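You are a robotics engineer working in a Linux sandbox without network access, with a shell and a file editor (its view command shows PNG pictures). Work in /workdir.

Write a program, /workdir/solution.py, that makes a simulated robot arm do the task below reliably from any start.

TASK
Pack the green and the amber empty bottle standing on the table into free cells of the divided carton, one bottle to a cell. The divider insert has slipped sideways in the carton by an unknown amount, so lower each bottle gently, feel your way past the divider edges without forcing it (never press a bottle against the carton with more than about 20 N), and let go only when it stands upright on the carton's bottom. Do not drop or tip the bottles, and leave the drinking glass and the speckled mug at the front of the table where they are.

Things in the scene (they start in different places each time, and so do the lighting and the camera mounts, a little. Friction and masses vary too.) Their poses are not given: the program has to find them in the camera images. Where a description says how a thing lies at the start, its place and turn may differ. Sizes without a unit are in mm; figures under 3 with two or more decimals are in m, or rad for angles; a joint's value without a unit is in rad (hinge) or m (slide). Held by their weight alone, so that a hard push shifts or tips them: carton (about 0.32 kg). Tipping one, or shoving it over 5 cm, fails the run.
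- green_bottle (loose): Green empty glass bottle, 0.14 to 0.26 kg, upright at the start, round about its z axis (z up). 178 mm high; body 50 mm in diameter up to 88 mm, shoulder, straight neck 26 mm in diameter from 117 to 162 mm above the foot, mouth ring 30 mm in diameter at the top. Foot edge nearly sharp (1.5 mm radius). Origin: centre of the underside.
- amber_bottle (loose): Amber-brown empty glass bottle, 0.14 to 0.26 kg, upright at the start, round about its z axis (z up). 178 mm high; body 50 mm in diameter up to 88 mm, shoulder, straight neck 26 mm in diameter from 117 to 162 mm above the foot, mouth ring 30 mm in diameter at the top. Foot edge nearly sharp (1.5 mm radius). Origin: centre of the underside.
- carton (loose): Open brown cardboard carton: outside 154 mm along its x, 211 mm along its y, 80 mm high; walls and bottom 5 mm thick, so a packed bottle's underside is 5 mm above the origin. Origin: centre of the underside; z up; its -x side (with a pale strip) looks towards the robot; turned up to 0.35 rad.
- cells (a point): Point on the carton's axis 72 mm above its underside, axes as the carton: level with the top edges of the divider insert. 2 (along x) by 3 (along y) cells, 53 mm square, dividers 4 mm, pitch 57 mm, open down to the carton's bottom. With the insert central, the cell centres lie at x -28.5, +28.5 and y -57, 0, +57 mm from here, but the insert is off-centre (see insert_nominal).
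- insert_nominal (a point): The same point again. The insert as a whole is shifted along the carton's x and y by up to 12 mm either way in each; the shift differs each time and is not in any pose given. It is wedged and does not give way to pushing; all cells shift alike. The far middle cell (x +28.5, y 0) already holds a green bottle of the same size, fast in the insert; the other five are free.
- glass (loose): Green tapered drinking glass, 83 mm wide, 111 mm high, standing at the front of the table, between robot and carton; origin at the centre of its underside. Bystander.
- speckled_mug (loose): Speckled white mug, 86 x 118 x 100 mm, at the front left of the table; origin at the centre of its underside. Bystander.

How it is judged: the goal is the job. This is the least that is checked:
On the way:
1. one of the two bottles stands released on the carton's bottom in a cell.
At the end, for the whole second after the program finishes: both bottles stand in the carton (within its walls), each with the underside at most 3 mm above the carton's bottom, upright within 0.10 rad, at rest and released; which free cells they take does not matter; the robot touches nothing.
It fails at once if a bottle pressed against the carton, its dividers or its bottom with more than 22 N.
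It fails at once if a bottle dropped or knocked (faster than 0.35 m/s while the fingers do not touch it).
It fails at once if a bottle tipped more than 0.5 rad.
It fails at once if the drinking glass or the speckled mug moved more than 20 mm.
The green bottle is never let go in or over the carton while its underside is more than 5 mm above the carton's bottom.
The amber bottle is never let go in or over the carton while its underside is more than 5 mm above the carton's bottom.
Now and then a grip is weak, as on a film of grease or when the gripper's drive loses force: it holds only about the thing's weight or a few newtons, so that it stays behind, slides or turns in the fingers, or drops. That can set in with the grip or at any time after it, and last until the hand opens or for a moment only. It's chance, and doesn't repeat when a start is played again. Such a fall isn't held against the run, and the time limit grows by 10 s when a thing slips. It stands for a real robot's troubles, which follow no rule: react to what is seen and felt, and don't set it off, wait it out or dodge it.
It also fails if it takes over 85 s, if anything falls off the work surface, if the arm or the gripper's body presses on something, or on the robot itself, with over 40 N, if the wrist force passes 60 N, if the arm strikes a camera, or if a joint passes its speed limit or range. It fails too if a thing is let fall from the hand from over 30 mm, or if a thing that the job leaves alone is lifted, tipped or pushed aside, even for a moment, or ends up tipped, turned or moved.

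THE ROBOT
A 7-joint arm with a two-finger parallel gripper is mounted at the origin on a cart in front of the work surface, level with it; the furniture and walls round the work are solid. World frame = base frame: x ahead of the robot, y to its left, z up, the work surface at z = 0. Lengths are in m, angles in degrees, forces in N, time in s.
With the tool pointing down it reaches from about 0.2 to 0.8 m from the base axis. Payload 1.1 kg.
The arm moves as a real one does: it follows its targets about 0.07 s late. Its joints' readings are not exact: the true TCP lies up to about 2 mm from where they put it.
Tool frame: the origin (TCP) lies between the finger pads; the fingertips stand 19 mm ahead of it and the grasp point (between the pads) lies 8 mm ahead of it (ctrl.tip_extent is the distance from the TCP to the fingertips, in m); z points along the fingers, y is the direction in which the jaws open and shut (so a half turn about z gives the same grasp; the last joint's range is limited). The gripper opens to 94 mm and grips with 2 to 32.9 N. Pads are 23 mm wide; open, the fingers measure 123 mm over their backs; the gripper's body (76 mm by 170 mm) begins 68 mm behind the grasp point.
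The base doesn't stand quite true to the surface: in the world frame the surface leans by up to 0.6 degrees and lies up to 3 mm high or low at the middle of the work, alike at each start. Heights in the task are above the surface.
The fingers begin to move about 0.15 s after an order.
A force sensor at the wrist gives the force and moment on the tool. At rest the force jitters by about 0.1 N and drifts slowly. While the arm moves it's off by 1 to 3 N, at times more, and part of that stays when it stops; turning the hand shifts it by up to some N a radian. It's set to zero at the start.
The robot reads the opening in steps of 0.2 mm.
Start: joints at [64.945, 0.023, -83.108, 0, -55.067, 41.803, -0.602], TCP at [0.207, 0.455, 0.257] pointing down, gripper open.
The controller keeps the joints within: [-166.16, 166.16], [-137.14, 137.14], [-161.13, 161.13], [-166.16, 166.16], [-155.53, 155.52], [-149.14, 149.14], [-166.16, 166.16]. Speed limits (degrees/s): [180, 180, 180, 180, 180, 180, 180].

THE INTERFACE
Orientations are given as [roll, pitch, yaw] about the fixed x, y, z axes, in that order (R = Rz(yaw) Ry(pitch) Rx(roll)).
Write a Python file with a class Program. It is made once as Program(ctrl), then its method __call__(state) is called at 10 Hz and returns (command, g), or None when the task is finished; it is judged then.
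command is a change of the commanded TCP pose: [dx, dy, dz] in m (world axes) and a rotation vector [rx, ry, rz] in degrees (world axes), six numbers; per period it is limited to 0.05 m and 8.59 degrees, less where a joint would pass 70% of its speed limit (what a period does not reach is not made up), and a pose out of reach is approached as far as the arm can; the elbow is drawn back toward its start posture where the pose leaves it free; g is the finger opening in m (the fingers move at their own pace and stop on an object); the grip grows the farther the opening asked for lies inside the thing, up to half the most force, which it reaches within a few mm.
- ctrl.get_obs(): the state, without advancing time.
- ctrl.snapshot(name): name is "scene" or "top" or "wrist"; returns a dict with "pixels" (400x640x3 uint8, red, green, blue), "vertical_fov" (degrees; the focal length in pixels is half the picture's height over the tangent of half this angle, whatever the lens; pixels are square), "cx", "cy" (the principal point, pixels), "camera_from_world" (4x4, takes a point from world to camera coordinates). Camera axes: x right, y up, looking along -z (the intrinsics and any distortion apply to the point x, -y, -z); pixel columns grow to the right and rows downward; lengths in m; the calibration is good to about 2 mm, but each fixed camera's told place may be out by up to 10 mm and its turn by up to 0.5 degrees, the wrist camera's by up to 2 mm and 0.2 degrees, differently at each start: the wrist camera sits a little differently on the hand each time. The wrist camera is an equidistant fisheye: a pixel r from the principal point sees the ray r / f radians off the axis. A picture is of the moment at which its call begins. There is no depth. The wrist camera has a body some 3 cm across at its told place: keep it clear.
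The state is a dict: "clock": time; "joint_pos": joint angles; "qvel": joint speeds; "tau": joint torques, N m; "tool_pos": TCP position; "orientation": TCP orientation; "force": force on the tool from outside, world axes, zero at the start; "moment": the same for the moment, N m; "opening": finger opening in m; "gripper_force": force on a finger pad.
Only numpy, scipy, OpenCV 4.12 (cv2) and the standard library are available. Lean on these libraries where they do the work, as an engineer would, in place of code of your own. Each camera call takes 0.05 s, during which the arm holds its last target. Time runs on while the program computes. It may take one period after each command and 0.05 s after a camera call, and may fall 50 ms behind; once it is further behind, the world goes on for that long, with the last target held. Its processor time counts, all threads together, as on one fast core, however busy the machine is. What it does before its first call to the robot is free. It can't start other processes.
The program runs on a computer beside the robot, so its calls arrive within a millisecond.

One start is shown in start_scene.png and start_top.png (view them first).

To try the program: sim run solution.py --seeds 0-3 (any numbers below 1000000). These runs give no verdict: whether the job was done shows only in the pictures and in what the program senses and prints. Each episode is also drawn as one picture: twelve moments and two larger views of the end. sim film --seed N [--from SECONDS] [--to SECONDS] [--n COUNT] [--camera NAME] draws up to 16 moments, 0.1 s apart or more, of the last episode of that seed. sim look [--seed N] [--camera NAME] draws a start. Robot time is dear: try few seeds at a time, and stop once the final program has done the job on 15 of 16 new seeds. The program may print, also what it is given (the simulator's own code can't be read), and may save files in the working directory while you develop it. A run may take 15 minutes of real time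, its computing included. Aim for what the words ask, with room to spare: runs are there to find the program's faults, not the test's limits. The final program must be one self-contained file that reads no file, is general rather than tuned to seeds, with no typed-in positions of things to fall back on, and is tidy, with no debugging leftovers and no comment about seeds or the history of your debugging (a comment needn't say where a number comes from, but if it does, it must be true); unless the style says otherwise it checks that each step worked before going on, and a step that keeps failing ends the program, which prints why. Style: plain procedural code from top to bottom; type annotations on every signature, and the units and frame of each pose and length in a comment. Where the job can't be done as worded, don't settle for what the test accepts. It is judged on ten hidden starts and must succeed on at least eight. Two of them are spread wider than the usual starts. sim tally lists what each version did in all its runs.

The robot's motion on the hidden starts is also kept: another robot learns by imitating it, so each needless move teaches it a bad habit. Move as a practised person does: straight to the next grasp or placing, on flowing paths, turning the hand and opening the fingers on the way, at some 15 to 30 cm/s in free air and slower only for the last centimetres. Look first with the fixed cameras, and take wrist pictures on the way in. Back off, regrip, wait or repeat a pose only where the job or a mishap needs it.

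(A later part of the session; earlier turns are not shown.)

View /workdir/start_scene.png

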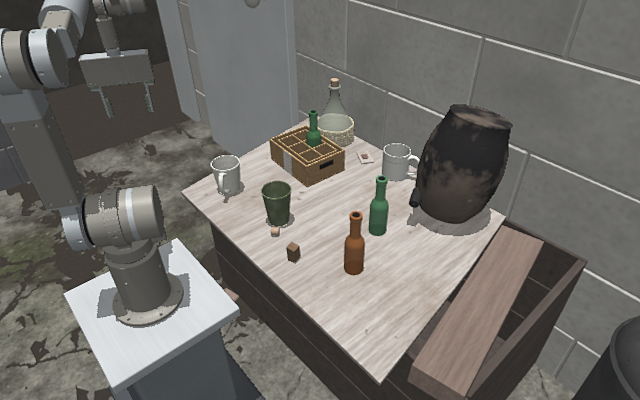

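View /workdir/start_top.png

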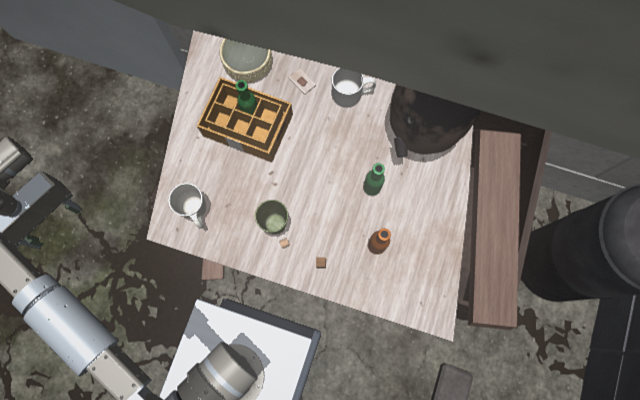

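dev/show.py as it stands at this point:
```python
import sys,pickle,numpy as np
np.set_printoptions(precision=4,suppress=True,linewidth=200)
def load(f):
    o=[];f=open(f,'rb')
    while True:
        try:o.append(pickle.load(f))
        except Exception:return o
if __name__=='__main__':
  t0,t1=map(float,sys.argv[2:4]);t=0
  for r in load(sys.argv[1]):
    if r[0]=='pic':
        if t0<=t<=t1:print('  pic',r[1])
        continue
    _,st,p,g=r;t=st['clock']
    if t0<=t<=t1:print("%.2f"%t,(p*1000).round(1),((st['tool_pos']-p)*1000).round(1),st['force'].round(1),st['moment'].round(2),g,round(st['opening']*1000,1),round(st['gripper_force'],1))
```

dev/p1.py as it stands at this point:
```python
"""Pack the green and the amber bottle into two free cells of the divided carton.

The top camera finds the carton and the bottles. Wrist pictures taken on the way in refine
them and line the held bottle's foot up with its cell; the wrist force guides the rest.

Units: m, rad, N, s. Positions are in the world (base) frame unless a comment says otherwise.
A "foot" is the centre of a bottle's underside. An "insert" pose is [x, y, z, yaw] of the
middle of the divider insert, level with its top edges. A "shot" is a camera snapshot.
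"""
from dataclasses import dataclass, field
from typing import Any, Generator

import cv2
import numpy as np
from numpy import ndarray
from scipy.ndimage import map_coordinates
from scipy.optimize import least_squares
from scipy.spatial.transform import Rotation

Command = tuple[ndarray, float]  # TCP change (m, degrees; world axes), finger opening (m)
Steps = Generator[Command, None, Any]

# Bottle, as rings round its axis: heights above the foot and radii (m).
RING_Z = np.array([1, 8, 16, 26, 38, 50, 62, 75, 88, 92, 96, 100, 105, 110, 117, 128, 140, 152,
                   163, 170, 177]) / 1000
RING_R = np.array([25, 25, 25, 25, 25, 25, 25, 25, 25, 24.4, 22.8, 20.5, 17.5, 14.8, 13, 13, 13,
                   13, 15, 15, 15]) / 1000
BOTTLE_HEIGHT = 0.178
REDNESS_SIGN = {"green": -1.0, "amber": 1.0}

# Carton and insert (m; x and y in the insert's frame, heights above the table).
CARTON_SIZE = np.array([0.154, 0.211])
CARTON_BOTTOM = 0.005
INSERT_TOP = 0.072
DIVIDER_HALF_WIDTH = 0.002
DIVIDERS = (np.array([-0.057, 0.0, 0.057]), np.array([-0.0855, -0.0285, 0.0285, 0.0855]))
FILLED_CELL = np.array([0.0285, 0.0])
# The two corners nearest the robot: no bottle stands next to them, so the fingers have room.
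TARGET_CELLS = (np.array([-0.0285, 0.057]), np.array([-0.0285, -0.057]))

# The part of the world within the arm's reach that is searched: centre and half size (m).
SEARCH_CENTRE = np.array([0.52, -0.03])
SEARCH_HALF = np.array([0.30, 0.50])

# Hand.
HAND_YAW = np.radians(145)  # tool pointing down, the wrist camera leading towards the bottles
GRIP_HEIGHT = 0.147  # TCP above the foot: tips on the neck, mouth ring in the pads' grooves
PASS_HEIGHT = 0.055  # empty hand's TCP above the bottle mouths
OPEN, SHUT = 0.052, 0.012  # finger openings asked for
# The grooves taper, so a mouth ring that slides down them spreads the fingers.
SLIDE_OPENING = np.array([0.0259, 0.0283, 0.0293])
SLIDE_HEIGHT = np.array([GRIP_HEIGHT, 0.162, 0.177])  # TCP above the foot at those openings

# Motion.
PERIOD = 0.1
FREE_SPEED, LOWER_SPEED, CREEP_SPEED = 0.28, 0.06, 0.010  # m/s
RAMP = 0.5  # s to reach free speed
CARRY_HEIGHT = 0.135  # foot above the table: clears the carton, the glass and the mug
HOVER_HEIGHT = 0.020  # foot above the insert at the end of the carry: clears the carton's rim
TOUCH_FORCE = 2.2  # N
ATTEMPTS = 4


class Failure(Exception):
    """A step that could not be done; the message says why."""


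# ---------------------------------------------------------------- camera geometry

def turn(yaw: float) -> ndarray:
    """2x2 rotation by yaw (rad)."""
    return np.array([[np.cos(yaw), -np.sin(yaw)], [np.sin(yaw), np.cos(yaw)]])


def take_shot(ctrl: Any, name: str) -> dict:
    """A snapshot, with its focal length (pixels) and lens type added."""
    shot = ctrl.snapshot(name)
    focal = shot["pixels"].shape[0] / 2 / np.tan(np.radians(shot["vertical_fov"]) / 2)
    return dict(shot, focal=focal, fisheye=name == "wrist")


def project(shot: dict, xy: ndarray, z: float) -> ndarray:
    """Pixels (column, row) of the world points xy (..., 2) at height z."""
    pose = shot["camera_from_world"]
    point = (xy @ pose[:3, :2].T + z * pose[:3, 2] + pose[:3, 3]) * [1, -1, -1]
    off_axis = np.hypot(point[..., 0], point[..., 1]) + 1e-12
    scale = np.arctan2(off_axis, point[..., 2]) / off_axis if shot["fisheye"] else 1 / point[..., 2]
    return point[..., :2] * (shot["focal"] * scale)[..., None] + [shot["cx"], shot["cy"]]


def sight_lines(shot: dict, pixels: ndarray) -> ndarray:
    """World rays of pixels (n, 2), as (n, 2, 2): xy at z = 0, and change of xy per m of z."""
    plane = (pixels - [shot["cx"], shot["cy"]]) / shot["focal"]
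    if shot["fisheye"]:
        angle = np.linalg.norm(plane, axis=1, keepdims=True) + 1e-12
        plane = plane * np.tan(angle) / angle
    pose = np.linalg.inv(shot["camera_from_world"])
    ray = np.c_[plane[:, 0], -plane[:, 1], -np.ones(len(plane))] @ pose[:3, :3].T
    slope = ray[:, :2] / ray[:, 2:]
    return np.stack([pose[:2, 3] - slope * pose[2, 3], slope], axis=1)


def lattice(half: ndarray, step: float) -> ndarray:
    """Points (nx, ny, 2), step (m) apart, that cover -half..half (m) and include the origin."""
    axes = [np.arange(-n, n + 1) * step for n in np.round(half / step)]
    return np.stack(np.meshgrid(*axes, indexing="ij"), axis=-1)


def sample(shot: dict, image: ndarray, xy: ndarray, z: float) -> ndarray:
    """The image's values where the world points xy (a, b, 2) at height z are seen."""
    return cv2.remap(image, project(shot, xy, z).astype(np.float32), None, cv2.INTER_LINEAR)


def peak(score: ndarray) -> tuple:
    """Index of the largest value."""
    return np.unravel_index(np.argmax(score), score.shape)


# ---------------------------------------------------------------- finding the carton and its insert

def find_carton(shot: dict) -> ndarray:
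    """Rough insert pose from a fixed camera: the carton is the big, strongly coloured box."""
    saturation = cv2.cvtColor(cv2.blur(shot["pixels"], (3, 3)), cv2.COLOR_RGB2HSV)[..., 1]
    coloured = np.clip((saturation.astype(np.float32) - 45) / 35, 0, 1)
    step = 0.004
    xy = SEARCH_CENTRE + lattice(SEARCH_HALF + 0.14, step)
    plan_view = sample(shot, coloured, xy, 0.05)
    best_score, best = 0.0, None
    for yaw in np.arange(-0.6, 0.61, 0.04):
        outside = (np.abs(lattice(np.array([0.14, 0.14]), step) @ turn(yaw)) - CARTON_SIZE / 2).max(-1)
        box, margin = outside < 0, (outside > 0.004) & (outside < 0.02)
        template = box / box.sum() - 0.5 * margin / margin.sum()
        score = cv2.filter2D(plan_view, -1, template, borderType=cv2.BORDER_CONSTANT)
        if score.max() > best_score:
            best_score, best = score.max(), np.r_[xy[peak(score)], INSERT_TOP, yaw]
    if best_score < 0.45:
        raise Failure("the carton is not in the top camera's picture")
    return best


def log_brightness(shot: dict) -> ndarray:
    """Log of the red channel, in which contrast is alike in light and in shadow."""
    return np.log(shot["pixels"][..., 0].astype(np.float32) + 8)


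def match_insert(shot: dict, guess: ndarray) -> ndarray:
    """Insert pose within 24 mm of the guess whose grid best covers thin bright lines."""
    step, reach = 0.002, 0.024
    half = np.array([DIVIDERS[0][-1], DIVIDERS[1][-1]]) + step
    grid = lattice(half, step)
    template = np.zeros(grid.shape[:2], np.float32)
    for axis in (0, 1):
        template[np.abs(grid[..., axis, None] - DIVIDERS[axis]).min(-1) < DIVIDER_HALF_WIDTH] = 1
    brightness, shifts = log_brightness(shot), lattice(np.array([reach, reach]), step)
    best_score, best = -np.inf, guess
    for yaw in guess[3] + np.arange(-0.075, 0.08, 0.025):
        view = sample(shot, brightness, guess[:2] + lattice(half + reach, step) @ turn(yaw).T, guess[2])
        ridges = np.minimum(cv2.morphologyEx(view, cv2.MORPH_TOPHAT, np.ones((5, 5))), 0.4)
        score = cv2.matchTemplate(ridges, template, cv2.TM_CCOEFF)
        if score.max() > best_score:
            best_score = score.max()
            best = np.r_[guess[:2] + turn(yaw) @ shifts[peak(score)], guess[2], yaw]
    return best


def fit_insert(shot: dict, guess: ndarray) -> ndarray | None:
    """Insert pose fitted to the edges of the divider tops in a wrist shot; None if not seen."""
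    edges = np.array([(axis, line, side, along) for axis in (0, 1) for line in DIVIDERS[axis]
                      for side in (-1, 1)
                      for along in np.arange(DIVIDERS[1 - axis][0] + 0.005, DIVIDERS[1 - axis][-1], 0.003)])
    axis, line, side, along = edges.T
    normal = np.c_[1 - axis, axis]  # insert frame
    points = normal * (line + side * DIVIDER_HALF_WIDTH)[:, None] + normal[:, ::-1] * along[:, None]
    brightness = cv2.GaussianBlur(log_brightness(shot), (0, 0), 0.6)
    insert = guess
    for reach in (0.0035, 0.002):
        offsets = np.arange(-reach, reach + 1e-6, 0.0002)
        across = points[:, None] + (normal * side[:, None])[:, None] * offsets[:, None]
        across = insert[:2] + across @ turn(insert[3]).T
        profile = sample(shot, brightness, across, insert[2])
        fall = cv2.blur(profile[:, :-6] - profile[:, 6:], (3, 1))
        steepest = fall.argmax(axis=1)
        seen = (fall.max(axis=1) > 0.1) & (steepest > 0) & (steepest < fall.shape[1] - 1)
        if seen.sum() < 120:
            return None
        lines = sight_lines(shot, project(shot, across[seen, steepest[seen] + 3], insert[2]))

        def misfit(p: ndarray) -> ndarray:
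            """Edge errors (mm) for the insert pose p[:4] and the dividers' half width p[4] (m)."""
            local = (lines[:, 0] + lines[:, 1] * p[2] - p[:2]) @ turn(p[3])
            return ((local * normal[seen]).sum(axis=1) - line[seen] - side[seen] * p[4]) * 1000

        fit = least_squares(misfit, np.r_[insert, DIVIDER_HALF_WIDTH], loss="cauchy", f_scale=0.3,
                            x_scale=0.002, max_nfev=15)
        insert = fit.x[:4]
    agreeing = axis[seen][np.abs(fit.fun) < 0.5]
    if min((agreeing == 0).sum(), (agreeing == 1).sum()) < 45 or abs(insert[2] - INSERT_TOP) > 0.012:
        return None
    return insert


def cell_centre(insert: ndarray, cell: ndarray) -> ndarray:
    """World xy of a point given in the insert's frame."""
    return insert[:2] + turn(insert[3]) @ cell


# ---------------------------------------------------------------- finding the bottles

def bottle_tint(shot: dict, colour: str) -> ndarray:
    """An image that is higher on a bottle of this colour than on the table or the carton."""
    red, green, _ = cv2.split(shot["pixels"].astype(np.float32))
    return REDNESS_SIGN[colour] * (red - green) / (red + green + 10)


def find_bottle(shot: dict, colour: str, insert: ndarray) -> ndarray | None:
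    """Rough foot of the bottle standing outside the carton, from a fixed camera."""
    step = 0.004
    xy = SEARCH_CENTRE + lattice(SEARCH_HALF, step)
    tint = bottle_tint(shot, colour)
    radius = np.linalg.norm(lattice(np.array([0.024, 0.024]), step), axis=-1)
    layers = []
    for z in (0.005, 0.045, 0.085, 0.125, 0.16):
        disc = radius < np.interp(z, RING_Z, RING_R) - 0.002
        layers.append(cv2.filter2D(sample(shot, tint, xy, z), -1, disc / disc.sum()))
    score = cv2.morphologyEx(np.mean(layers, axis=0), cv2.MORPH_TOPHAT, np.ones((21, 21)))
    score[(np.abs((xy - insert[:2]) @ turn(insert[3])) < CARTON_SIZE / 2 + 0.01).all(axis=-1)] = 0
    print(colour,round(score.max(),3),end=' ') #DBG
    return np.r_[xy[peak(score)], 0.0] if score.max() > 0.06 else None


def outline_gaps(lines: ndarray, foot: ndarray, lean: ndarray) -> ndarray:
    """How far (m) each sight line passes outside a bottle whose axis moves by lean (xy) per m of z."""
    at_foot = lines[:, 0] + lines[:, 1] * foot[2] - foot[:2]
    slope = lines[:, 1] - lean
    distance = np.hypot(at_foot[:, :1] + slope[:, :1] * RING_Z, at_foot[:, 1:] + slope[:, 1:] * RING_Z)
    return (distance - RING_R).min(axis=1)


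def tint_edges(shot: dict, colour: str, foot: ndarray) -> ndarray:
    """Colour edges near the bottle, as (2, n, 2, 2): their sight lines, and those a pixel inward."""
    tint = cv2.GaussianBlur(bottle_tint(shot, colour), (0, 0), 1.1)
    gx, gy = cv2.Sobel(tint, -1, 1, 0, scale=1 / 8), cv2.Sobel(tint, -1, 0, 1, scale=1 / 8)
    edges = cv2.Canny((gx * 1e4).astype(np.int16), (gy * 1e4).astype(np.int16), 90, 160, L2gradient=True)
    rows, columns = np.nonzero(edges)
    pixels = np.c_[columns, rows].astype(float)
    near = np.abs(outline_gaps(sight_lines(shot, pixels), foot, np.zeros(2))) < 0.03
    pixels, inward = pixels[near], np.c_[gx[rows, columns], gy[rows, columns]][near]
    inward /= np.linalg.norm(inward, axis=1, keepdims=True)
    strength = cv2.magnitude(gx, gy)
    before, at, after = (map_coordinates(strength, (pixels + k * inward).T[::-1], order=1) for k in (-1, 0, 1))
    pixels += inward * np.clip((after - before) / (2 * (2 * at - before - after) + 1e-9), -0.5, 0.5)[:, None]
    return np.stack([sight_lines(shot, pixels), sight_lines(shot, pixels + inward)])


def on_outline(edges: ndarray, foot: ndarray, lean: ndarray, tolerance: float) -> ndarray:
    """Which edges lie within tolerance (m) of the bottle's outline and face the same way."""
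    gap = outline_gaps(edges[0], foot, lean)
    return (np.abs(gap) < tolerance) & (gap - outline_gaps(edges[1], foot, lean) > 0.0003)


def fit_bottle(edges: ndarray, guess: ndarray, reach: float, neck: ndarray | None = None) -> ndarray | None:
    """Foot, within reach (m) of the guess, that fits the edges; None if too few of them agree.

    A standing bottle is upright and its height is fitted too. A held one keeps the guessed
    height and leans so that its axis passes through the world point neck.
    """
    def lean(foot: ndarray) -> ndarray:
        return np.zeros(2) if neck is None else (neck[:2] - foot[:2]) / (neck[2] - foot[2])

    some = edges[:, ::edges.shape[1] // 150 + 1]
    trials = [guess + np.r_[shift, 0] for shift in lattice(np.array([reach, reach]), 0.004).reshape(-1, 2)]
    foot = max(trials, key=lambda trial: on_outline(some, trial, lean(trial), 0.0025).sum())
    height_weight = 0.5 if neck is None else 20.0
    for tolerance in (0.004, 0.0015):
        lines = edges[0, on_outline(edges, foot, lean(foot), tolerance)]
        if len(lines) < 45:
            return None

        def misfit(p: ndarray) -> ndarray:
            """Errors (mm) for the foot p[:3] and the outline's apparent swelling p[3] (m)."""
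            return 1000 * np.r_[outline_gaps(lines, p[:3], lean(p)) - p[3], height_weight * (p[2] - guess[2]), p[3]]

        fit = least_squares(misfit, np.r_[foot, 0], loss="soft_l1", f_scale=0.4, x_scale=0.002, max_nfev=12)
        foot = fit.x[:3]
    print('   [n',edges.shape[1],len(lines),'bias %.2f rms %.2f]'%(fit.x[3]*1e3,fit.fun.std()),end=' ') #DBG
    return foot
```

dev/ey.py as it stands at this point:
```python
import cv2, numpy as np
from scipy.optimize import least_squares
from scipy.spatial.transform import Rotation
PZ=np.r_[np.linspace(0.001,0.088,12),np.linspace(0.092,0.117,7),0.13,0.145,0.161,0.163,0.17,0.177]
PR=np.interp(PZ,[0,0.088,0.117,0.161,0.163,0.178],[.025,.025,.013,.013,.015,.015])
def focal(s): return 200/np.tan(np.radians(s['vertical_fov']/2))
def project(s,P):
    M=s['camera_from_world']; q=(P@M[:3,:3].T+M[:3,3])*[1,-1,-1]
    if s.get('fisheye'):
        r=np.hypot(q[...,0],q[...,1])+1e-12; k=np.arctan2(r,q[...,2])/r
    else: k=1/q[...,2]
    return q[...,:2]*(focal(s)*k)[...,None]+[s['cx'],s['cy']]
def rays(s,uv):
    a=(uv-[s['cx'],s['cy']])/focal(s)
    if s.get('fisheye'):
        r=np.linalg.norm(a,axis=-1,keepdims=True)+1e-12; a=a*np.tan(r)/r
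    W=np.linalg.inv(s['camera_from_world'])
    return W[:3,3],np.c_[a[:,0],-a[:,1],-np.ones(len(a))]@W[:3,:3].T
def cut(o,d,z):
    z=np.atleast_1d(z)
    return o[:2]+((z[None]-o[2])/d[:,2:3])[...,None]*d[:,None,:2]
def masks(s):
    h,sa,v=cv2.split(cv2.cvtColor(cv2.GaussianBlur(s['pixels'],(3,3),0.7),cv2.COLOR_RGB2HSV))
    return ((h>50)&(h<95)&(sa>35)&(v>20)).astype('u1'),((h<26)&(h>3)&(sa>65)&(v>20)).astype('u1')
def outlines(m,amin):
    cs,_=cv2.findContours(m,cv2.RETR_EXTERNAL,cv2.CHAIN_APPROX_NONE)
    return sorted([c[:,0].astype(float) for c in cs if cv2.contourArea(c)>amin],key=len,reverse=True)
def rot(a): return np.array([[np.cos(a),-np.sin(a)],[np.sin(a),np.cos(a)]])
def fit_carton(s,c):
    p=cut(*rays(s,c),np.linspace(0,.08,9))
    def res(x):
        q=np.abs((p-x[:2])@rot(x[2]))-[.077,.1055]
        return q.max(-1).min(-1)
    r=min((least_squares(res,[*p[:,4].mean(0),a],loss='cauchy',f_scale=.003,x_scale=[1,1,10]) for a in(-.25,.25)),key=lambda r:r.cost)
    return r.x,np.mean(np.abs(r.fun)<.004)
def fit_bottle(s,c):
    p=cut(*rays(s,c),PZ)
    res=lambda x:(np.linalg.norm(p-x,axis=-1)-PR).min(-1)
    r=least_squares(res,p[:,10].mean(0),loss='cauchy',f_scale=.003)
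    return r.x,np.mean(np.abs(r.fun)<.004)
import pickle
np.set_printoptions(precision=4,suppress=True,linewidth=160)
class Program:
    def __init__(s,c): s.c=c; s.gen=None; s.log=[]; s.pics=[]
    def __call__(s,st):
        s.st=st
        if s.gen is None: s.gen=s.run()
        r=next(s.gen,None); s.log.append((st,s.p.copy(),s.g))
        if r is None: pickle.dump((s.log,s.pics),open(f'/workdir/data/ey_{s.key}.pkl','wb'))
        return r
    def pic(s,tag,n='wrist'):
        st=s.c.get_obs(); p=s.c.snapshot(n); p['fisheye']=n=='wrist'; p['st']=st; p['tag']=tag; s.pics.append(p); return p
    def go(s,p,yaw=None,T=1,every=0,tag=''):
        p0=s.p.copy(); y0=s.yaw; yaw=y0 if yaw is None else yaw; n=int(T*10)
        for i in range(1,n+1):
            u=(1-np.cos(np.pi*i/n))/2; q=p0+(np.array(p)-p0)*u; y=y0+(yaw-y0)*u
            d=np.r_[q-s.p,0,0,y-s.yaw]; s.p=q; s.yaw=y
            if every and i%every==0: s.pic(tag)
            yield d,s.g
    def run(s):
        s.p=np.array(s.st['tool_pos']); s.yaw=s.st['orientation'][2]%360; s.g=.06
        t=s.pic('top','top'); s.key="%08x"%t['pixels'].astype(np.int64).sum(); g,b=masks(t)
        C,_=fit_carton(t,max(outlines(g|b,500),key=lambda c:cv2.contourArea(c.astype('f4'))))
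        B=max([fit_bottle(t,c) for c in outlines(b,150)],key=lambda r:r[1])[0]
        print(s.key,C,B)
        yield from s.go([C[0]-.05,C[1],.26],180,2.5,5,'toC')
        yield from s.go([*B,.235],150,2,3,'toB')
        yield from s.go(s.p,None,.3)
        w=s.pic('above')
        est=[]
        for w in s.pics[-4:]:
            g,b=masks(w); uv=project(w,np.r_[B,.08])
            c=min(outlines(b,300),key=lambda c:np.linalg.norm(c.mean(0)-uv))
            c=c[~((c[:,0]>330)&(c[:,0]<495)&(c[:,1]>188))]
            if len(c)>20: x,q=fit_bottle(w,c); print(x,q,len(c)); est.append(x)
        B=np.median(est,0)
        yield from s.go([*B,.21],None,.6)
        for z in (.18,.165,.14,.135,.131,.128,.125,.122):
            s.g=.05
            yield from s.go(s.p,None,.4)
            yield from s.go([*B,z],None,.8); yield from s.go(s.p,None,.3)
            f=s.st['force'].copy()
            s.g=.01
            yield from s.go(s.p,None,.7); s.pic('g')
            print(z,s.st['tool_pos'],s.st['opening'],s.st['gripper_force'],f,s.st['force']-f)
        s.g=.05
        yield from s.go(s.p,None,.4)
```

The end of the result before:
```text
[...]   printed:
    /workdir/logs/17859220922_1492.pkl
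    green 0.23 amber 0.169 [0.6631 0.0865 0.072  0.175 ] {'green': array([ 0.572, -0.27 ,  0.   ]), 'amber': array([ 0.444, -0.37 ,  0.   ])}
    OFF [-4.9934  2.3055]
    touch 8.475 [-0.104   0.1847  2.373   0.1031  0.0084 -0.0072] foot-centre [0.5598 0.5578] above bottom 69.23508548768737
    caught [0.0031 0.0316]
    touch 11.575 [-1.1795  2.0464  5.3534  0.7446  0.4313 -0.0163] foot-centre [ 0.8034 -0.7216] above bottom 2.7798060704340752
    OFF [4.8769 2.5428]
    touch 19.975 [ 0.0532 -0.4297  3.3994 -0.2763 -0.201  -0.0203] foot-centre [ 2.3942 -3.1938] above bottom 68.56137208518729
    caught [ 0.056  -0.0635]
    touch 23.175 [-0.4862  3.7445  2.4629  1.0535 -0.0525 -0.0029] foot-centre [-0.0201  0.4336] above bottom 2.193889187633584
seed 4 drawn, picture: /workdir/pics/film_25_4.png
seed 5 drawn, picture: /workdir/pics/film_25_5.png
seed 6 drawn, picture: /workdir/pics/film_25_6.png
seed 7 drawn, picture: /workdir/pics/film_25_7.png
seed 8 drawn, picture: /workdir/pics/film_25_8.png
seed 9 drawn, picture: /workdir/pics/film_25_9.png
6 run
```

```bash
cd /workdir; sed -i "s/print(\"%.2f\"%t,(p\*1000).round(1),((st\['tool_pos'\]-p)\*1000).round(1),/print(\"%.2f\"%t,(p*1000).round(1),((st['tool_pos']-p)*1000).round(1),'foot',((st['tool_pos']+R.from_euler('xyz',st['orientation'],degrees=True).apply([0,0,.148]))*1000).round(1),/; 1a from scipy.spatial.transform import Rotation as R" dev/show.py; python3 dev/show.py logs/17823173681_1454.pkl 6.7 11.7; echo;  python3 dev/show.py logs/17857640462_1489.pkl 21 23
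cat > dev/a.py <<'E'
from show import *
import glob
F=[];M=[]
for f in sorted(glob.glob('logs/178*')):
    S=[r[1] for r in load(f) if r[0]=='st']
    for a,b in zip(S,S[3:]):
        if abs(b['force'][2]-a['force'][2])>2.5 and abs(a['tool_pos'][2]-b['tool_pos'][2])<.004: F.append(b['force']-a['force']);M.append(b['moment']-a['moment'])
F=np.array(F);M=np.array(M)
print(len(F),np.linalg.lstsq(F,M,rcond=None)[0])
E
python3 dev/a.py
```

```text
6.78 [562.6 258.8 231.6] [-0.3  4.2  1.2] foot [561.7 262.6  84.8] [ 0.4  1.1 -3.7] [ 0.04 -0.02  0.02] 0.012 25.5 16.5
6.88 [563.3 257.1 227.3] [-2.8  5.1 -0.5] foot [559.6 261.6  78.8] [ 0.6  1.6 -2.4] [0.05 0.04 0.01] 0.012 25.5 16.5
6.98 [564.8 255.8 225.2] [-2.8  4.8 -0.3] foot [561.6 260.2  76.9] [ 1.6  1.  -2.2] [ 0.05 -0.02  0.01] 0.012 25.5 16.5
7.08 [565.6 255.1 224.1] [-1.3  3.3  0.8] foot [564.3 258.2  76.9] [ 0.7  1.  -2.3] [ 0.04 -0.02  0.01] 0.012 25.5 16.6
7.18 [565.2 255.1 223.1] [0.3 1.7 1.6] foot [565.8 256.8  76.7] [ 1.2  0.9 -1.7] [ 0.03 -0.05  0.01] 0.012 25.5 16.6
7.28 [564.3 255.8 222.1] [0.8 0.5 0.9] foot [565.2 256.1  75. ] [ 1.2  1.2 -1.9] [ 0.07 -0.01  0.01] 0.012 25.5 16.5
7.38 [563.6 256.6 221.1] [ 0.9 -0.6  1. ] foot [564.6 255.9  74.1] [ 0.8  1.1 -2. ] [ 0.05 -0.02  0.01] 0.012 25.5 16.5
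7.48 [563.1 257.6 220.1] [ 1.2 -1.7  1.4] foot [564.5 255.8  73.5] [ 0.5  1.  -1. ] [0.07 0.   0.01] 0.012 25.5 16.6
7.58 [562.7 258.6 219.1] [ 1.7 -2.6  2.2] foot [564.7 255.9  73.4] [0.2 1.5 1.2] [0.09 0.1  0.  ] 0.012 25.5 16.3
7.68 [562.7 258.6 221.6] [ 1.8 -2.6 -0.3] foot [564.9 256.   73.3] [0.2 1.2 0.7] [-0.    0.18  0.01] 0.012 25.5 16.3
7.78 [562.7 258.6 224.1] [ 1.7 -2.9 -2.7] foot [564.8 255.5  73.5] [ 1.   1.5 -0.1] [ 0.2  -0.    0.01] 0.012 25.5 16.4
7.88 [563.1 260.1 224.1] [-0.2 -3.6 -2.5] foot [562.7 256.1  73.6] [ 2.   1.2 -2.4] [ 0.05 -0.    0.01] 0.012 25.5 16.5
7.98 [563.4 261.5 224.1] [-0.6 -2.5 -0.2] foot [562.9 258.7  75.9] [ 0.5  2.  -2.3] [ 0.04 -0.01  0.02] 0.012 25.5 16.5
8.08 [563.4 261.5 224.1] [-0.1 -0.5  2.4] foot [564.  261.   78.5] [ 0.7  1.  -2.3] [ 0.06 -0.01  0.01] 0.012 25.5 16.5
8.18 [564.  260.6 223.1] [-0.4  0.7  4. ] foot [564.4 261.4  79.2] [ 0.8  1.1 -2.3] [ 0.05 -0.01  0.01] 0.012 25.5 16.6
8.28 [564.4 259.6 222.1] [-0.9  1.7  4. ] foot [564.1 261.2  78.1] [ 0.9  1.5 -1.7] [ 0.05 -0.03  0.01] 0.012 25.5 16.6
8.38 [564.9 258.7 221.1] [-1.4  2.6  3.7] foot [563.7 261.1  76.8] [ 0.3  1.3 -2.2] [ 0.06 -0.    0.01] 0.012 25.5 16.5
8.48 [565.6 257.8 220.1] [-1.5  3.8  3.5] foot [564.4 261.4  75.7] [ 0.2  1.4 -1.9] [ 0.05 -0.03  0.01] 0.012 25.5 16.5
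8.58 [566.  256.7 219.1] [-0.9  4.8  3.8] foot [565.7 261.4  74.9] [ 0.3  0.7 -2.4] [ 0.04 -0.03  0.01] 0.012 25.5 16.6
8.68 [565.8 255.7 218.1] [0.8 4.2 4.3] foot [567.5 259.9  74.5] [ 1.2  1.  -1.9] [ 0.05 -0.04  0.01] 0.012 25.5 16.6
8.78 [565.  255.2 217.1] [2.4 3.1 3.7] foot [568.5 258.5  72.8] [ 0.2  3.1 10.1] [0.51 0.12 0.03] 0.012 25.5 16.4
8.88 [565.  255.2 219.6] [2.9 2.9 1. ] foot [569.  258.4  72.6] [-0.7  2.9 12.6] [0.57 0.24 0.03] 0.012 25.5 16.4
8.98 [565.  255.2 222.1] [ 2.8  2.9 -1.5] foot [568.9 258.3  72.6] [-0.2  3.1 12.3] [0.62 0.18 0.03] 0.012 25.5 16.4
9.08 [564.  254.5 222.1] [ 3.5  3.5 -1.3] foot [568.5 258.1  72.8] [-0.   2.9  9.1] [0.6  0.07 0.03] 0.012 25.5 16.4
9.18 [563.  253.8 222.1] [ 4.3  4.  -0.8] foot [568.4 258.   73.4] [0.  2.8 3.1] [0.46 0.04 0.03] 0.012 25.5 16.4
9.28 [563.  253.8 222.1] [ 3.   2.5 -0.7] foot [566.8 256.3  73.4] [1.4 1.6 1.9] [ 0.28 -0.15  0.02] 0.012 25.5 16.6
9.38 [562.8 254.1 221.1] [2.2 1.  0.2] foot [565.6 255.1  73.3] [1.2 1.9 2.9] [ 0.28 -0.26  0.02] 0.012 25.5 16.8
9.48 [563.2 255.  220.1] [1.4 0.  1.2] foot [565.  254.8  73.3] [1.5 2.  4. ] [ 0.31 -0.34  0.02] 0.012 25.5 16.9
9.58 [563.7 255.9 219.1] [ 0.8 -0.9  2.2] foot [565.  254.8  73.3] [1.5 2.  4.2] [ 0.3  -0.33  0.03] 0.012 25.5 16.9
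9.68 [564.3 256.8 218.1] [ 0.4 -1.8  3.1] foot [565.2 254.9  73.3] [1.4 1.9 4.2] [ 0.25 -0.25  0.04] 0.012 25.5 16.8
9.78 [564.8 257.7 217.1] [-0.  -2.6  4.1] foot [565.3 254.9  73.3] [1.3 1.6 4. ] [ 0.2  -0.2   0.05] 0.012 25.5 16.7
9.88 [565.2 258.5 216.1] [-0.2 -3.3  4.7] foot [565.5 255.1  72.8] [ 0.5  3.  14.3] [ 0.51 -0.06  0.03] 0.012 25.5 16.4
9.98 [565.2 258.5 218.6] [ 0.1 -3.2  2.3] foot [566.  255.3  72.9] [ 0.4  1.6 11.4] [0.19 0.1  0.03] 0.012 25.5 16.3
10.08 [565.2 258.5 221.1] [-0.1 -3.3  0.1] foot [565.6 255.1  73.2] [0.5 1.5 3.7] [ 0.06 -0.09  0.04] 0.012 25.5 16.7
10.18 [566.3 258.8 221.1] [-1.  -3.5  0.1] foot [565.4 255.   73.2] [0.8 1.7 3.4] [ 0.13 -0.17  0.03] 0.012 25.5 16.9
10.28 [567.4 259.  221.1] [-1.3 -3.4  0. ] foot [565.9 255.2  73.2] [-0.   1.   4.1] [-0.02  0.09  0.02] 0.012 25.5 16.5
10.38 [567.4 259.  221.1] [-0.6 -3.1 -0.1] foot [566.4 255.4  73.1] [-0.9  0.7  4.9] [-0.18  0.36 -0.01] 0.012 25.5 16.2
10.48 [567.9 259.1 220.1] [-1.1 -2.5  0.8] foot [566.4 256.   72.9] [-1.5 -0.4  6. ] [-0.5   0.45 -0.01] 0.012 25.7 16.4
10.58 [568.4 258.9 219.1] [-1.5 -1.9  1.5] foot [566.5 256.4  72.7] [-1.6 -0.6  8.9] [-0.66  0.57 -0.02] 0.012 25.7 16.4
10.68 [568.4 258.9 221.6] [-1.1 -1.7 -0.7] foot [566.9 256.6  73. ] [-1.  -0.1  5.1] [-0.4   0.25 -0.  ] 0.012 25.5 16.7
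10.78 [568.4 258.9 224.1] [-0.8 -1.5 -2.5] foot [567.2 256.8  73.7] [ 0.3  0.8 -1.7] [ 0.02 -0.07  0.01] 0.012 25.5 16.6
10.88 [569.7 259.3 224.1] [-1.8 -1.8 -1.5] foot [567.3 256.9  74.6] [-0.4  1.  -1.8] [0.03 0.03 0.01] 0.012 25.5 16.3
10.98 [570.9 259.6 224.1] [-1.1 -1.3 -0.8] foot [569.6 257.9  75.3] [ 0.9  1.7 -1.9] [ 0.06 -0.03  0.02] 0.012 25.5 16.4
11.08 [570.9 259.6 224.1] [-0.1 -0.2 -0.4] foot [570.8 259.   75.7] [ 0.7  1.4 -1.6] [ 0.05 -0.04  0.01] 0.012 25.5 16.4
11.18 [570.2 258.9 223.1] [0.6 0.9 0.6] foot [570.7 259.4  75.8] [ 0.5  1.  -1.9] [ 0.06 -0.    0.01] 0.012 25.5 16.3
11.28 [569.5 258.  222.1] [1.4 1.9 1.7] foot [570.9 259.5  75.8] [-0.1  0.9 -1.7] [0.04 0.04 0.01] 0.012 25.5 16.3
11.38 [568.7 257.  221.1] [2.1 2.8 0.7] foot [570.9 259.5  73.9] [-0.3  2.  -1.9] [ 0.06 -0.02  0.02] 0.012 25.5 16.4
11.48 [567.9 256.1 220.1] [2.  3.4 1.3] foot [570.4 259.3  73.4] [1.3 2.5 0.5] [ 0.29 -0.17  0.03] 0.012 25.5 16.5
11.58 [567.4 255.2 219.1] [1.5 3.8 2.1] foot [569.6 259.   73.2] [1.2 2.2 2. ] [ 0.33 -0.31  0.04] 0.012 25.5 16.9
11.68 [567.4 255.2 221.6] [ 0.8  3.4 -0.2] foot [569.  258.6  73.4] [ 0.9  1.  -1.3] [-0.02 -0.09  0.01] 0.012 25.5 16.5

21.07 [513.4  -0.5 216.8] [0.3 1.3 1.8] foot [514.    0.7  70.6] [-0.6  1.9 -1.2] [ 0.01  0.02 -0.01] 0.012 25.7 12.4
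21.17 [513.4  -0.6 215.8] [0.2 1.5 1.9] foot [514.    0.7  69.7] [-0.1  1.4 -1.3] [0.01 0.02 0.01] 0.012 25.7 12.4
21.27 [513.4  -0.8 212.3] [0.5 1.7 4. ] foot [514.5   0.7  68.3] [ 0.1  1.1 -1.2] [0.02 0.01 0.  ] 0.012 25.7 12.4
21.37 [513.2  -1.  206.3] [0.8 1.8 6.4] foot [514.9   0.7  64.7] [-1.   2.1 -1.4] [0.02 0.01 0.01] 0.012 25.7 12.4
21.47 [512.9  -1.1 200.3] [0.7 2.  7. ] foot [514.5   0.7  59.3] [-0.3  1.3 -1.7] [ 0.03  0.02 -0.  ] 0.012 25.7 12.4
21.57 [512.7  -1.3 194.3] [0.5 2.2 7. ] foot [514.2   0.7  53.3] [-0.4  1.4 -1.2] [0.02 0.01 0.01] 0.012 25.7 12.4
21.67 [512.7  -1.4 188.3] [0.4 2.3 6.1] foot [513.7   0.7  46.3] [-0.5  2.2 -1.3] [-0.01  0.01  0.  ] 0.012 25.7 12.4
21.77 [512.8  -1.6 182.3] [0.1 1.7 5.2] foot [513.4  -0.1  39.5] [-0.3  2.  -1.9] [0.02 0.01 0.01] 0.012 25.7 12.4
21.87 [513.   -1.4 176.3] [0.1 0.8 4.8] foot [513.5  -0.8  33. ] [-1.2  1.7 -1.1] [ 0.02 -0.01  0.  ] 0.012 25.7 12.4
21.97 [513.3  -1.  170.3] [0.1 0.3 4.6] foot [513.7  -0.9  26.9] [-0.2  1.  -1.9] [ 0.02 -0.02  0.01] 0.012 25.7 12.4
22.07 [513.4  -0.5 164.3] [ 0.2 -0.2  4.5] foot [513.8  -0.9  20.7] [ 0.8  1.4 -2. ] [ 0.01 -0.01  0.01] 0.012 25.7 12.4
22.17 [513.5  -0.  161. ] [ 0.4 -0.7  3. ] foot [514.3  -0.9  15.9] [-0.2  0.7  1.3] [-0.08 -0.01  0.  ] 0.012 25.7 12.4
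22.27 [513.5  -0.  161.2] [ 0.4 -0.7  0.8] foot [514.1  -0.9  14. ] [-0.3  1.5  1. ] [-0.05  0.01  0.01] 0.052 25.7 12.4
22.37 [513.5  -0.  161.5] [ 0.4 -0.7  0.5] foot [514.1  -0.9  14. ] [-0.2  1.6 -0.1] [ 0.   -0.    0.01] 0.052 30.1 0.0
22.47 [513.5  -0.  161.5] [ 0.3 -0.7  0.5] foot [514.1  -0.9  14. ] [-0.2  1.7 -0. ] [0.01 0.01 0.02] 0.052 46.7 0.0
22.57 [513.5  -0.  164.2] [ 0.3 -0.7 -2.2] foot [514.1  -0.9  14. ] [-0.2  1.9  0.1] [0. 0. 0.] 0.052 51.3 0.0
22.67 [513.5  -0.  172.2] [-1.2 -0.7 -9.7] foot [511.7  -0.9  14.5] [-0.1  2.  -0.3] [0.02 0.02 0.  ] 0.052 51.9 0.0
22.77 [513.5  -0.  185.7] [ -2.3  -0.7 -15.5] foot [509.5  -0.9  22.2] [-0.1 -0.1 -0.7] [0.01 0.02 0.01] 0.052 52.1 0.0
22.87 [513.5  -0.  204.5] [ -1.2  -0.7 -16.5] foot [511.1  -0.9  40. ] [ 0.8  1.5 -2.1] [0.01 0.01 0.01] 0.052 52.1 0.0
22.97 [513.5  -0.  223.3] [  0.3  -0.7 -13.2] foot [513.6  -1.   62. ] [ 0.9  2.  -0.2] [ 0.01 -0.    0.  ] 0.052 52.1 0.0
197 [[ 0.0021 -0.1257  0.0058]
 [ 0.2443 -0.0422  0.0009]
 [-0.0032  0.0137  0.0007]]
```

```bash
cd /workdir; python3 dev/show.py logs/17857640462_1489.pkl 16 21 | cut -c1-200; cat > dev/a.py <<'E'
from show import *
import glob,cv2
for f in sorted(glob.glob('logs/*')):
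    S=[r[1] for r in load(f) if r[0]=='st']
    print(f,sorted({(round(s['opening']*1000,1),round(s['gripper_force'])) for s in S if s['gripper_force']>0}))
P=[r[2] for r in load('logs/17857640462_1489.pkl') if r[0]=='pic']
cv2.imwrite('pics/a.png',np.hstack([cv2.resize(cv2.convertScaleAbs(p['pixels'][140:350,290:400,::-1],alpha=1.8),None,fx=3,fy=3,interpolation=cv2.INTER_CUBIC) for p in (P[4],P[6],P[-3],P[-2],P[-1])]))
E
python3 dev/a.py
```

View /workdir/pics/a.png

```text
16.02 [ 378.3 -340.4  193.6] [ 1.6 -2.3 17.4] foot [ 380.8 -344.    63. ] [ 0.3  0.6 -0.5] [ 0.01 -0.    0.02] 0.052 52.1 0.0
16.12 [ 378.3 -340.4  174.8] [ 0.3 -1.1 14.8] foot [ 378.9 -342.3   41.6] [-1.   2.1 -0.8] [0.02 0.02 0.  ] 0.052 52.1 0.0
16.22 [ 378.3 -340.4  161.3] [-0.6 -0.3  9.6] foot [ 377.6 -341.1   22.9] [ 0.   1.6 -0.7] [0.02 0.   0.01] 0.052 52.1 0.0
16.32 [ 378.3 -340.4  153.3] [-0.6  0.2  5.3] foot [ 377.6 -340.2   10.6] [-0.3  1.1 -0.7] [0.03 0.01 0.01] 0.052 52.1 0.0
16.42 [ 378.3 -340.4  150.6] [-0.3  0.4  2. ] foot [ 377.9 -340.1    4.6] [-0.4  2.  -0.9] [0.02 0.02 0.  ] 0.052 52.1 0.0
16.52 [ 378.3 -340.4  150.6] [-0.   0.2  0.7] foot [ 378.4 -340.4    3.3] [-0.3  1.9  0. ] [0.01 0.01 0.02] 0.012 52.1 0.0
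16.62 [ 378.3 -340.4  150.6] [0.1 0.1 0.8] foot [ 378.6 -340.5    3.4] [-0.1  2.1  0. ] [0.01 0.01 0.  ] 0.012 47.5 0.0
16.72 [ 378.3 -340.4  150.6] [0.1 0.1 0.8] foot [ 378.6 -340.5    3.4] [-0.   2.   0.1] [0.02 0.01 0.01] 0.012 29.9 0.0
16.82 [ 378.3 -340.4  150.6] [0.1 0.1 0.8] foot [ 378.6 -340.4    3.4] [-0.1  1.9 -0.3] [0.03 0.   0.01] 0.012 25.5 16.4
16.92 [ 378.3 -340.4  150.6] [0.1 0.1 0.8] foot [ 378.6 -340.4    3.4] [-0.2  1.9 -0.4] [0.02 0.   0.  ] 0.012 25.5 16.4
17.02 [ 378.3 -340.4  153.2] [ 0.1  0.1 -1.9] foot [ 378.6 -340.4    3.3] [-0.2  1.8 -0.5] [-0.01  0.02  0.01] 0.012 25.7 12.5
17.12 [ 378.3 -340.4  161.2] [-0.8  1.  -9.5] foot [ 377.2 -339.1    3.6] [ 0.1  2.6 -1.5] [-0.   -0.01  0.01] 0.012 25.7 12.4
17.22 [ 378.3 -340.4  174.4] [ -2.    2.1 -15.5] foot [ 375.1 -337.2   10.9] [-0.3  2.4 -0.7] [0.03 0.03 0.02] 0.012 25.7 12.4
17.32 [ 378.3 -340.4  192.9] [ -1.3   1.4 -16.4] foot [ 376.2 -338.2   28.5] [-0.   1.4 -2. ] [0.01 0.01 0.02] 0.012 25.7 12.4
17.42 [ 378.3 -340.4  216.7] [ -0.2   0.5 -17. ] foot [ 377.8 -339.7   51.7] [ 2.   1.9 -0. ] [0.01 0.01 0.01] 0.012 25.7 12.4
17.52 [ 378.3 -340.4  240.5] [  0.2   0.1 -15.9] foot [ 378.5 -340.3   76.5] [ 0.2  0.3 -1.7] [ 0.01 -0.    0.  ] 0.012 25.7 12.4
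17.62 [ 379.3 -338.   259. ] [ -0.5  -2.6 -11.7] foot [ 379.1 -340.9   99.3] [-0.3  2.4 -1.1] [ 0.   -0.    0.01] 0.012 25.7 12.4
17.72 [ 382.3 -330.7  272.2] [-3.4 -7.9 -7.9] foot [ 379.2 -338.9  116.3] [-0.3  1.7 -0.6] [-0.05  0.04  0.01] 0.012 25.7 12.4
17.82 [ 387.3 -318.5  280.1] [ -5.  -10.9  -4.5] foot [ 382.6 -329.7  127.6] [ 0.1  2.  -2.4] [-0.04  0.02  0.  ] 0.012 25.7 12.4
17.92 [ 394.2 -301.5  282.8] [ -5.4 -13.2  -0.3] foot [ 389.2 -315.1  134.4] [-1.2  1.1 -2.3] [0.01 0.04 0.02] 0.012 25.7 12.4
18.02 [ 403.2 -279.6  282.8] [ -4.9 -17.1   5.2] foot [ 399.3 -297.6  139.9] [-0.6  1.1 -0.7] [-0.03 -0.    0.01] 0.012 25.7 12.4
18.12 [ 413.1 -255.3  282.8] [ -5.8 -18.3   5.9] foot [ 408.3 -274.3  140.6] [ 0.5  1.4 -0.6] [0.02 0.03 0.01] 0.012 25.7 12.4
18.22 [ 423.1 -231.   282.8] [ -5.7 -18.    5.6] foot [ 418.3 -249.6  140.4] [ 0.3 -0.2 -1.8] [0.02 0.02 0.02] 0.012 25.7 12.4
18.32 [ 433.  -206.7  282.8] [ -5.5 -17.8   5.7] foot [ 428.5 -225.1  140.4] [-0.5  0.2 -0.8] [0.02 0.02 0.01] 0.012 25.7 12.4
18.42 [ 442.9 -182.4  282.8] [ -5.4 -17.7   5.7] foot [ 438.6 -200.7  140.5] [-0.1  0.6 -0.2] [0.02 0.01 0.01] 0.012 25.7 12.4
18.52 [ 452.9 -158.1  282.8] [ -5.3 -17.6   5.7] foot [ 448.6 -176.2  140.4] [-0.8  1.  -1. ] [0.01 0.01 0.01] 0.012 25.7 12.4
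  pic wrist
18.67 [ 461.7 -134.6  282.5] [ -4.7 -15.    6. ] foot [ 458.2 -149.7  140.4] [ 1.2  0.7 -2.5] [-0.09  0.04  0.01] 0.012 25.7 12.4
18.77 [ 470.6 -111.   282.2] [ -6.7 -15.9   6.1] foot [ 465.  -127.   140.3] [ 1.   0.1 -1.2] [ 0.01 -0.01  0.01] 0.012 25.7 12.4
18.87 [480.5 -86.7 282.2] [ -9.4 -15.8   4.2] foot [ 471.7 -102.3  138.3] [ 0.4  1.1 -1.1] [0.02 0.04 0.01] 0.012 25.7 12.4
18.97 [490.5 -62.4 282.2] [ -9.5 -15.8   3.9] foot [481.5 -78.  138. ] [ 0.2  1.9 -1.4] [ 0.01 -0.    0.01] 0.012 25.7 12.4
19.07 [499.4 -40.5 282.2] [ -8.7 -14.2   3.9] foot [491.2 -54.5 138.1] [-1.   1.3 -0.1] [0.03 0.01 0.02] 0.012 25.7 12.4
19.17 [506.4 -23.5 279.9] [ -7.1 -10.8   5.5] foot [499.9 -34.1 137.4] [-0.9  1.6 -1. ] [ 0.04 -0.01  0.01] 0.012 25.7 12.4
  pic wrist
19.32 [512.1 -11.7 273.4] [-5.7 -6.4  7.8] foot [506.9 -17.9 133.2] [ 0.6  1.1 -0.7] [-0.06  0.03  0.01] 0.012 25.7 12.4
19.42 [515.9  -4.8 262.4] [-2.9 -3.7 11.8] foot [513.7  -8.3 126.2] [-0.2  2.7 -0.1] [0.03 0.03 0.01] 0.012 25.7 12.4
19.52 [516.9  -2.4 251.1] [ 1.8 -0.1 13.1] foot [520.3  -2.3 116.2] [ 1.9  2.4 -1.1] [ 0.05 -0.04  0.02] 0.012 25.7 12.4
  pic wrist
19.67 [517.3  -3.  244.2] [0.1 2.3 6.3] foot [517.7  -0.5 102.5] [-0.2  2.6 -0.3] [ 0.02  0.03 -0.  ] 0.012 25.7 12.4
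19.77 [515.9  -2.7 239.2] [1.8 2.  5. ] foot [518.1  -0.6  96.2] [-0.1  1.6 -1.1] [ 0.04 -0.03  0.01] 0.012 25.7 12.4
19.87 [514.2  -2.4 233.2] [1.5 1.  3.5] foot [515.6  -1.4  88.7] [-0.2  1.9 -1.1] [0.01 0.01 0.01] 0.012 25.7 12.4
19.97 [513.6  -1.7 228.9] [0.5 0.3 0.7] foot [513.5  -1.5  81.6] [-0.1  1.6 -1.6] [ 0.03 -0.03  0.02] 0.012 25.7 12.4
20.07 [513.8  -1.  226.8] [-0.6 -0.4 -1.1] foot [512.4  -1.5  77.8] [-0.6  2.3 -1.3] [ 0.05  0.02 -0.01] 0.012 25.7 12.4
20.17 [514.4  -0.3 225.8] [-0.5 -0.8 -0.8] foot [513.4  -1.2  77. ] [-0.5  1.7 -1.7] [ 0.01  0.01 -0.  ] 0.012 25.7 12.4
20.27 [514.7   0.3 224.8] [ 0.1 -0.4  0.4] foot [514.7  -0.3  77.1] [ 0.2  1.6 -1.2] [0.03 0.   0.01] 0.012 25.7 12.4
20.37 [514.4   0.6 223.8] [0.7 0.  1. ] foot [515.2   0.4  76.7] [ 0.3  1.3 -1.2] [ 0.02 -0.    0.  ] 0.012 25.7 12.4
20.47 [513.9   0.5 222.8] [0.5 0.4 1.1] foot [514.6   0.7  75.9] [-0.4  1.7 -1.9] [0.02 0.01 0.01] 0.012 25.7 12.4
20.57 [513.7   0.3 221.8] [0.3 0.5 1.3] foot [514.1   0.7  75.1] [-0.3  1.4 -1.4] [0.02 0.02 0.01] 0.012 25.7 12.4
20.67 [513.7   0.2 220.8] [0.  0.7 1.4] foot [513.8   0.7  74.2] [-0.4  1.7 -1.6] [ 0.02  0.03 -0.  ] 0.012 25.7 12.4
20.77 [513.8   0.  219.8] [0.2 0.9 1.7] foot [514.3   0.7  73.4] [-0.3  1.8 -1.6] [0.02 0.01 0.  ] 0.012 25.7 12.4
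20.87 [513.6  -0.1 218.8] [0.4 1.  1.9] foot [514.4   0.7  72.6] [-0.1  2.  -1.2] [0.01 0.   0.01] 0.012 25.7 12.4
20.97 [513.5  -0.3 217.8] [0.4 1.2 1.9] foot [514.2   0.7  71.6] [-0.2  1.6 -1.1] [0.02 0.01 0.01] 0.012 25.7 12.4
logs/17722643966_1347.pkl [(25.5, 16), (25.5, 17)]
logs/17722644029_1354.pkl [(25.5, 16)]
logs/17722652735_1351.pkl [(25.5, 16), (25.5, 17), (29.9, 0), (29.9, 1), (30.1, 0)]
logs/17722653758_1355.pkl [(25.5, 16), (25.5, 17), (25.7, 16), (25.7, 17)]
logs/17823168994_1458.pkl [(25.5, 16), (25.5, 17), (25.7, 15), (25.7, 16), (25.7, 17)]
logs/17823173681_1454.pkl [(25.5, 16), (25.5, 17), (25.7, 16)]
logs/17823176369_1461.pkl [(25.5, 16), (25.5, 17), (25.7, 17)]
logs/17823268182_1460.pkl [(25.5, 16)]
logs/17857640462_1489.pkl [(25.5, 16), (25.5, 17), (25.7, 12), (25.7, 13), (30.1, 0)]
logs/17859220922_1492.pkl [(25.5, 16), (25.5, 17), (25.7, 16), (25.7, 17), (25.7, 18)]
```

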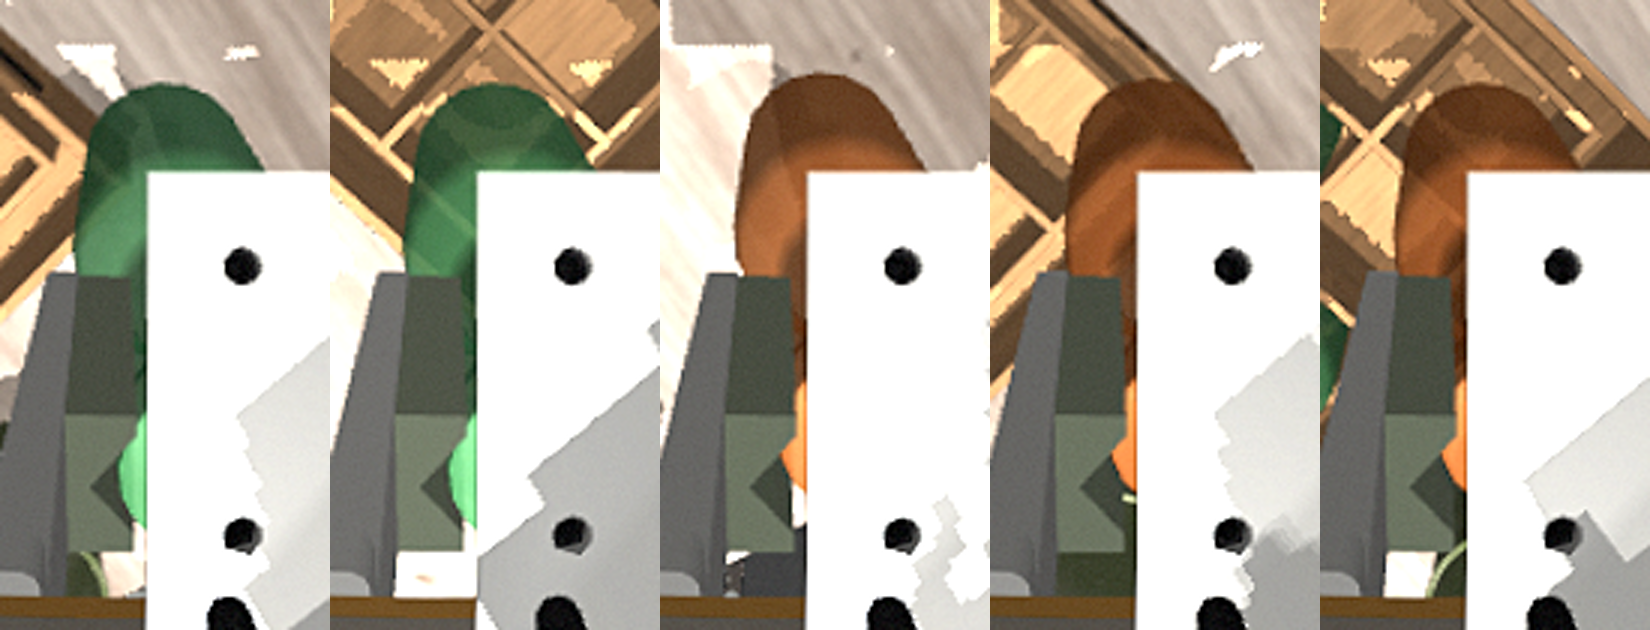

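```bash
cd /workdir; sed -i 's/for z in (.18,.165,.14,.135,.131,.128,.125,.122)/for z in (.172,.168,.165,.163,.161,.159,.157,.155)/' dev/ey.py; sim run dev/ey.py --seeds 6 | grep -v drawn
cat > dev/a.py <<'E'
from show import *
from p1 import *
import glob,p1,inspect
exec(inspect.getsource(p1.fit_bottle).replace("0.5 if neck is None else 20.0","0.1").replace("max_nfev=12","max_nfev=30").replace("print(","0 and print("))
def S(s): return dict(s,focal=200/np.tan(np.radians(s['vertical_fov']/2)),fisheye=True)
for f in sorted(glob.glob('logs/*')):
    out=[]
    for r in load(f):
        if r[0]=='st': st=r[1]
        elif st['gripper_force']>5:
            Rm=R.from_euler('xyz',st['orientation'],degrees=True); g=st['tool_pos']+Rm.apply([0,0,.148])
            for c in REDNESS_SIGN:
                b=fit_bottle(tint_edges(S(r[2]),c,g),g,.008,st['tool_pos'])
                if b is not None: out.append(c[0]+'%.1f'%(Rm.inv().apply(b-st['tool_pos'])[2]*1000))
    print(f,*out)
log,pics=pickle.load(open(glob.glob('data/ey_*')[0],'rb'))
for p in pics:
    if p['tag']=='g':
        st=p['st']; g=np.r_[st['tool_pos'][:2],.003]; print(st['tool_pos'][2],st['opening'],fit_bottle(tint_edges(S(p),'amber',g),g,.008,st['tool_pos']))
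E
python3 dev/a.py
```

```text
seed 6: ran (25.75 s)
  peaks (forces smoothed over 0.04 s; joint_speed as a share of its limit): {'wrist_N': 4.86, 'joint_speed': 0.18}
  printed:
    05012e5f [ 0.5838  0.177  -0.0956] [ 0.5094 -0.2002]
    [ 0.5074 -0.2002] 1.0 269
    [ 0.5069 -0.1989] 1.0 208
    [ 0.5066 -0.1975] 1.0 109
    [ 0.5063 -0.1969] 1.0 128
    0.172 [ 0.5069 -0.1977  0.1726] 0.029303999999999997 16.44869619514793 [ 0.2514 -1.1071  0.3143] [-0.0555  0.1681 -0.5065]
    0.168 [ 0.507  -0.1978  0.1687] 0.028908 16.450044633820653 [ 0.5373 -1.6601  0.1422] [-0.2043 -0.0544  0.0904]
    0.165 [ 0.5069 -0.1977  0.1657] 0.028314 16.450020996587256 [ 0.2901 -1.1501  0.2808] [-0.0094 -0.0701 -0.0035]
    0.163 [ 0.507  -0.1978  0.1636] 0.026927999999999997 14.291955282096751 [ 0.1819 -1.2135  0.1088] [-0.4088  0.3281  4.3515]
    0.161 [ 0.5065 -0.1978  0.161 ] 0.02574 6.804177816122703 [ 0.3503 -1.1191  0.1327] [ 0.0914  0.1956 -1.2515]
    0.159 [ 0.5071 -0.198   0.1601] 0.02574 15.834000508530153 [-0.005  -0.8459  0.2127] [-0.6608  0.3546  4.5403]
    0.157 [ 0.507  -0.198   0.1579] 0.02574 15.910285602840304 [ 0.1734 -1.1802  0.2334] [-0.4561  0.0806  5.1058]
    0.155 [ 0.507  -0.1975  0.1559] 0.02574 15.819770393482031 [-0.0824 -0.8257 -0.0238] [ 0.1103 -0.0331 -0.6806]
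1 run
logs/17722643966_1347.pkl a148.4 a148.3 a148.4 g147.1 g147.2 g147.6
logs/17722644029_1354.pkl g147.2 g147.1 g147.1 g131.6 a146.4 g138.0 a143.9 a146.7
logs/17722652735_1351.pkl g147.3 a145.4 g140.5 a145.0 g143.8 a145.3 g148.6 a147.7 g148.5 a145.6 g147.6 a148.4
logs/17722653758_1355.pkl g131.5 a146.0 a146.9 g134.0 a147.5 g147.6 g147.3 g147.4
logs/17823168994_1458.pkl a145.9 a147.3 a147.4
logs/17823173681_1454.pkl a146.2 a146.1 a146.2
logs/17823176369_1461.pkl g148.1 g148.4 g148.3 g134.8 a147.0 a147.9 a148.0
logs/17823268182_1460.pkl g145.1 g145.7 g145.4 a139.2
logs/17857640462_1489.pkl g144.9 g145.3 g146.0 a141.0 a149.4 a152.3 a152.9
logs/17859220922_1492.pkl g147.5 g147.6 g147.3 a146.6 a149.9 a145.9
0.17257786458814228 0.029303999999999997 [ 0.5075 -0.1975  0.0012]
0.16874870404423528 0.028908 [ 0.5077 -0.198   0.0023]
0.16565673372596498 0.028314 [ 0.5076 -0.198   0.0033]
0.16364231078560304 0.026927999999999997 [ 0.5079 -0.1981  0.0039]
0.1610161092888637 0.02574 [ 0.509  -0.1988  0.0084]
0.16011382069963068 0.02574 [ 0.5099 -0.1991  0.0112]
0.1579226409064769 0.02574 [ 0.5088 -0.1986  0.0054]
0.1558774377449592 0.02574 [ 0.509  -0.1983  0.006 ]
```

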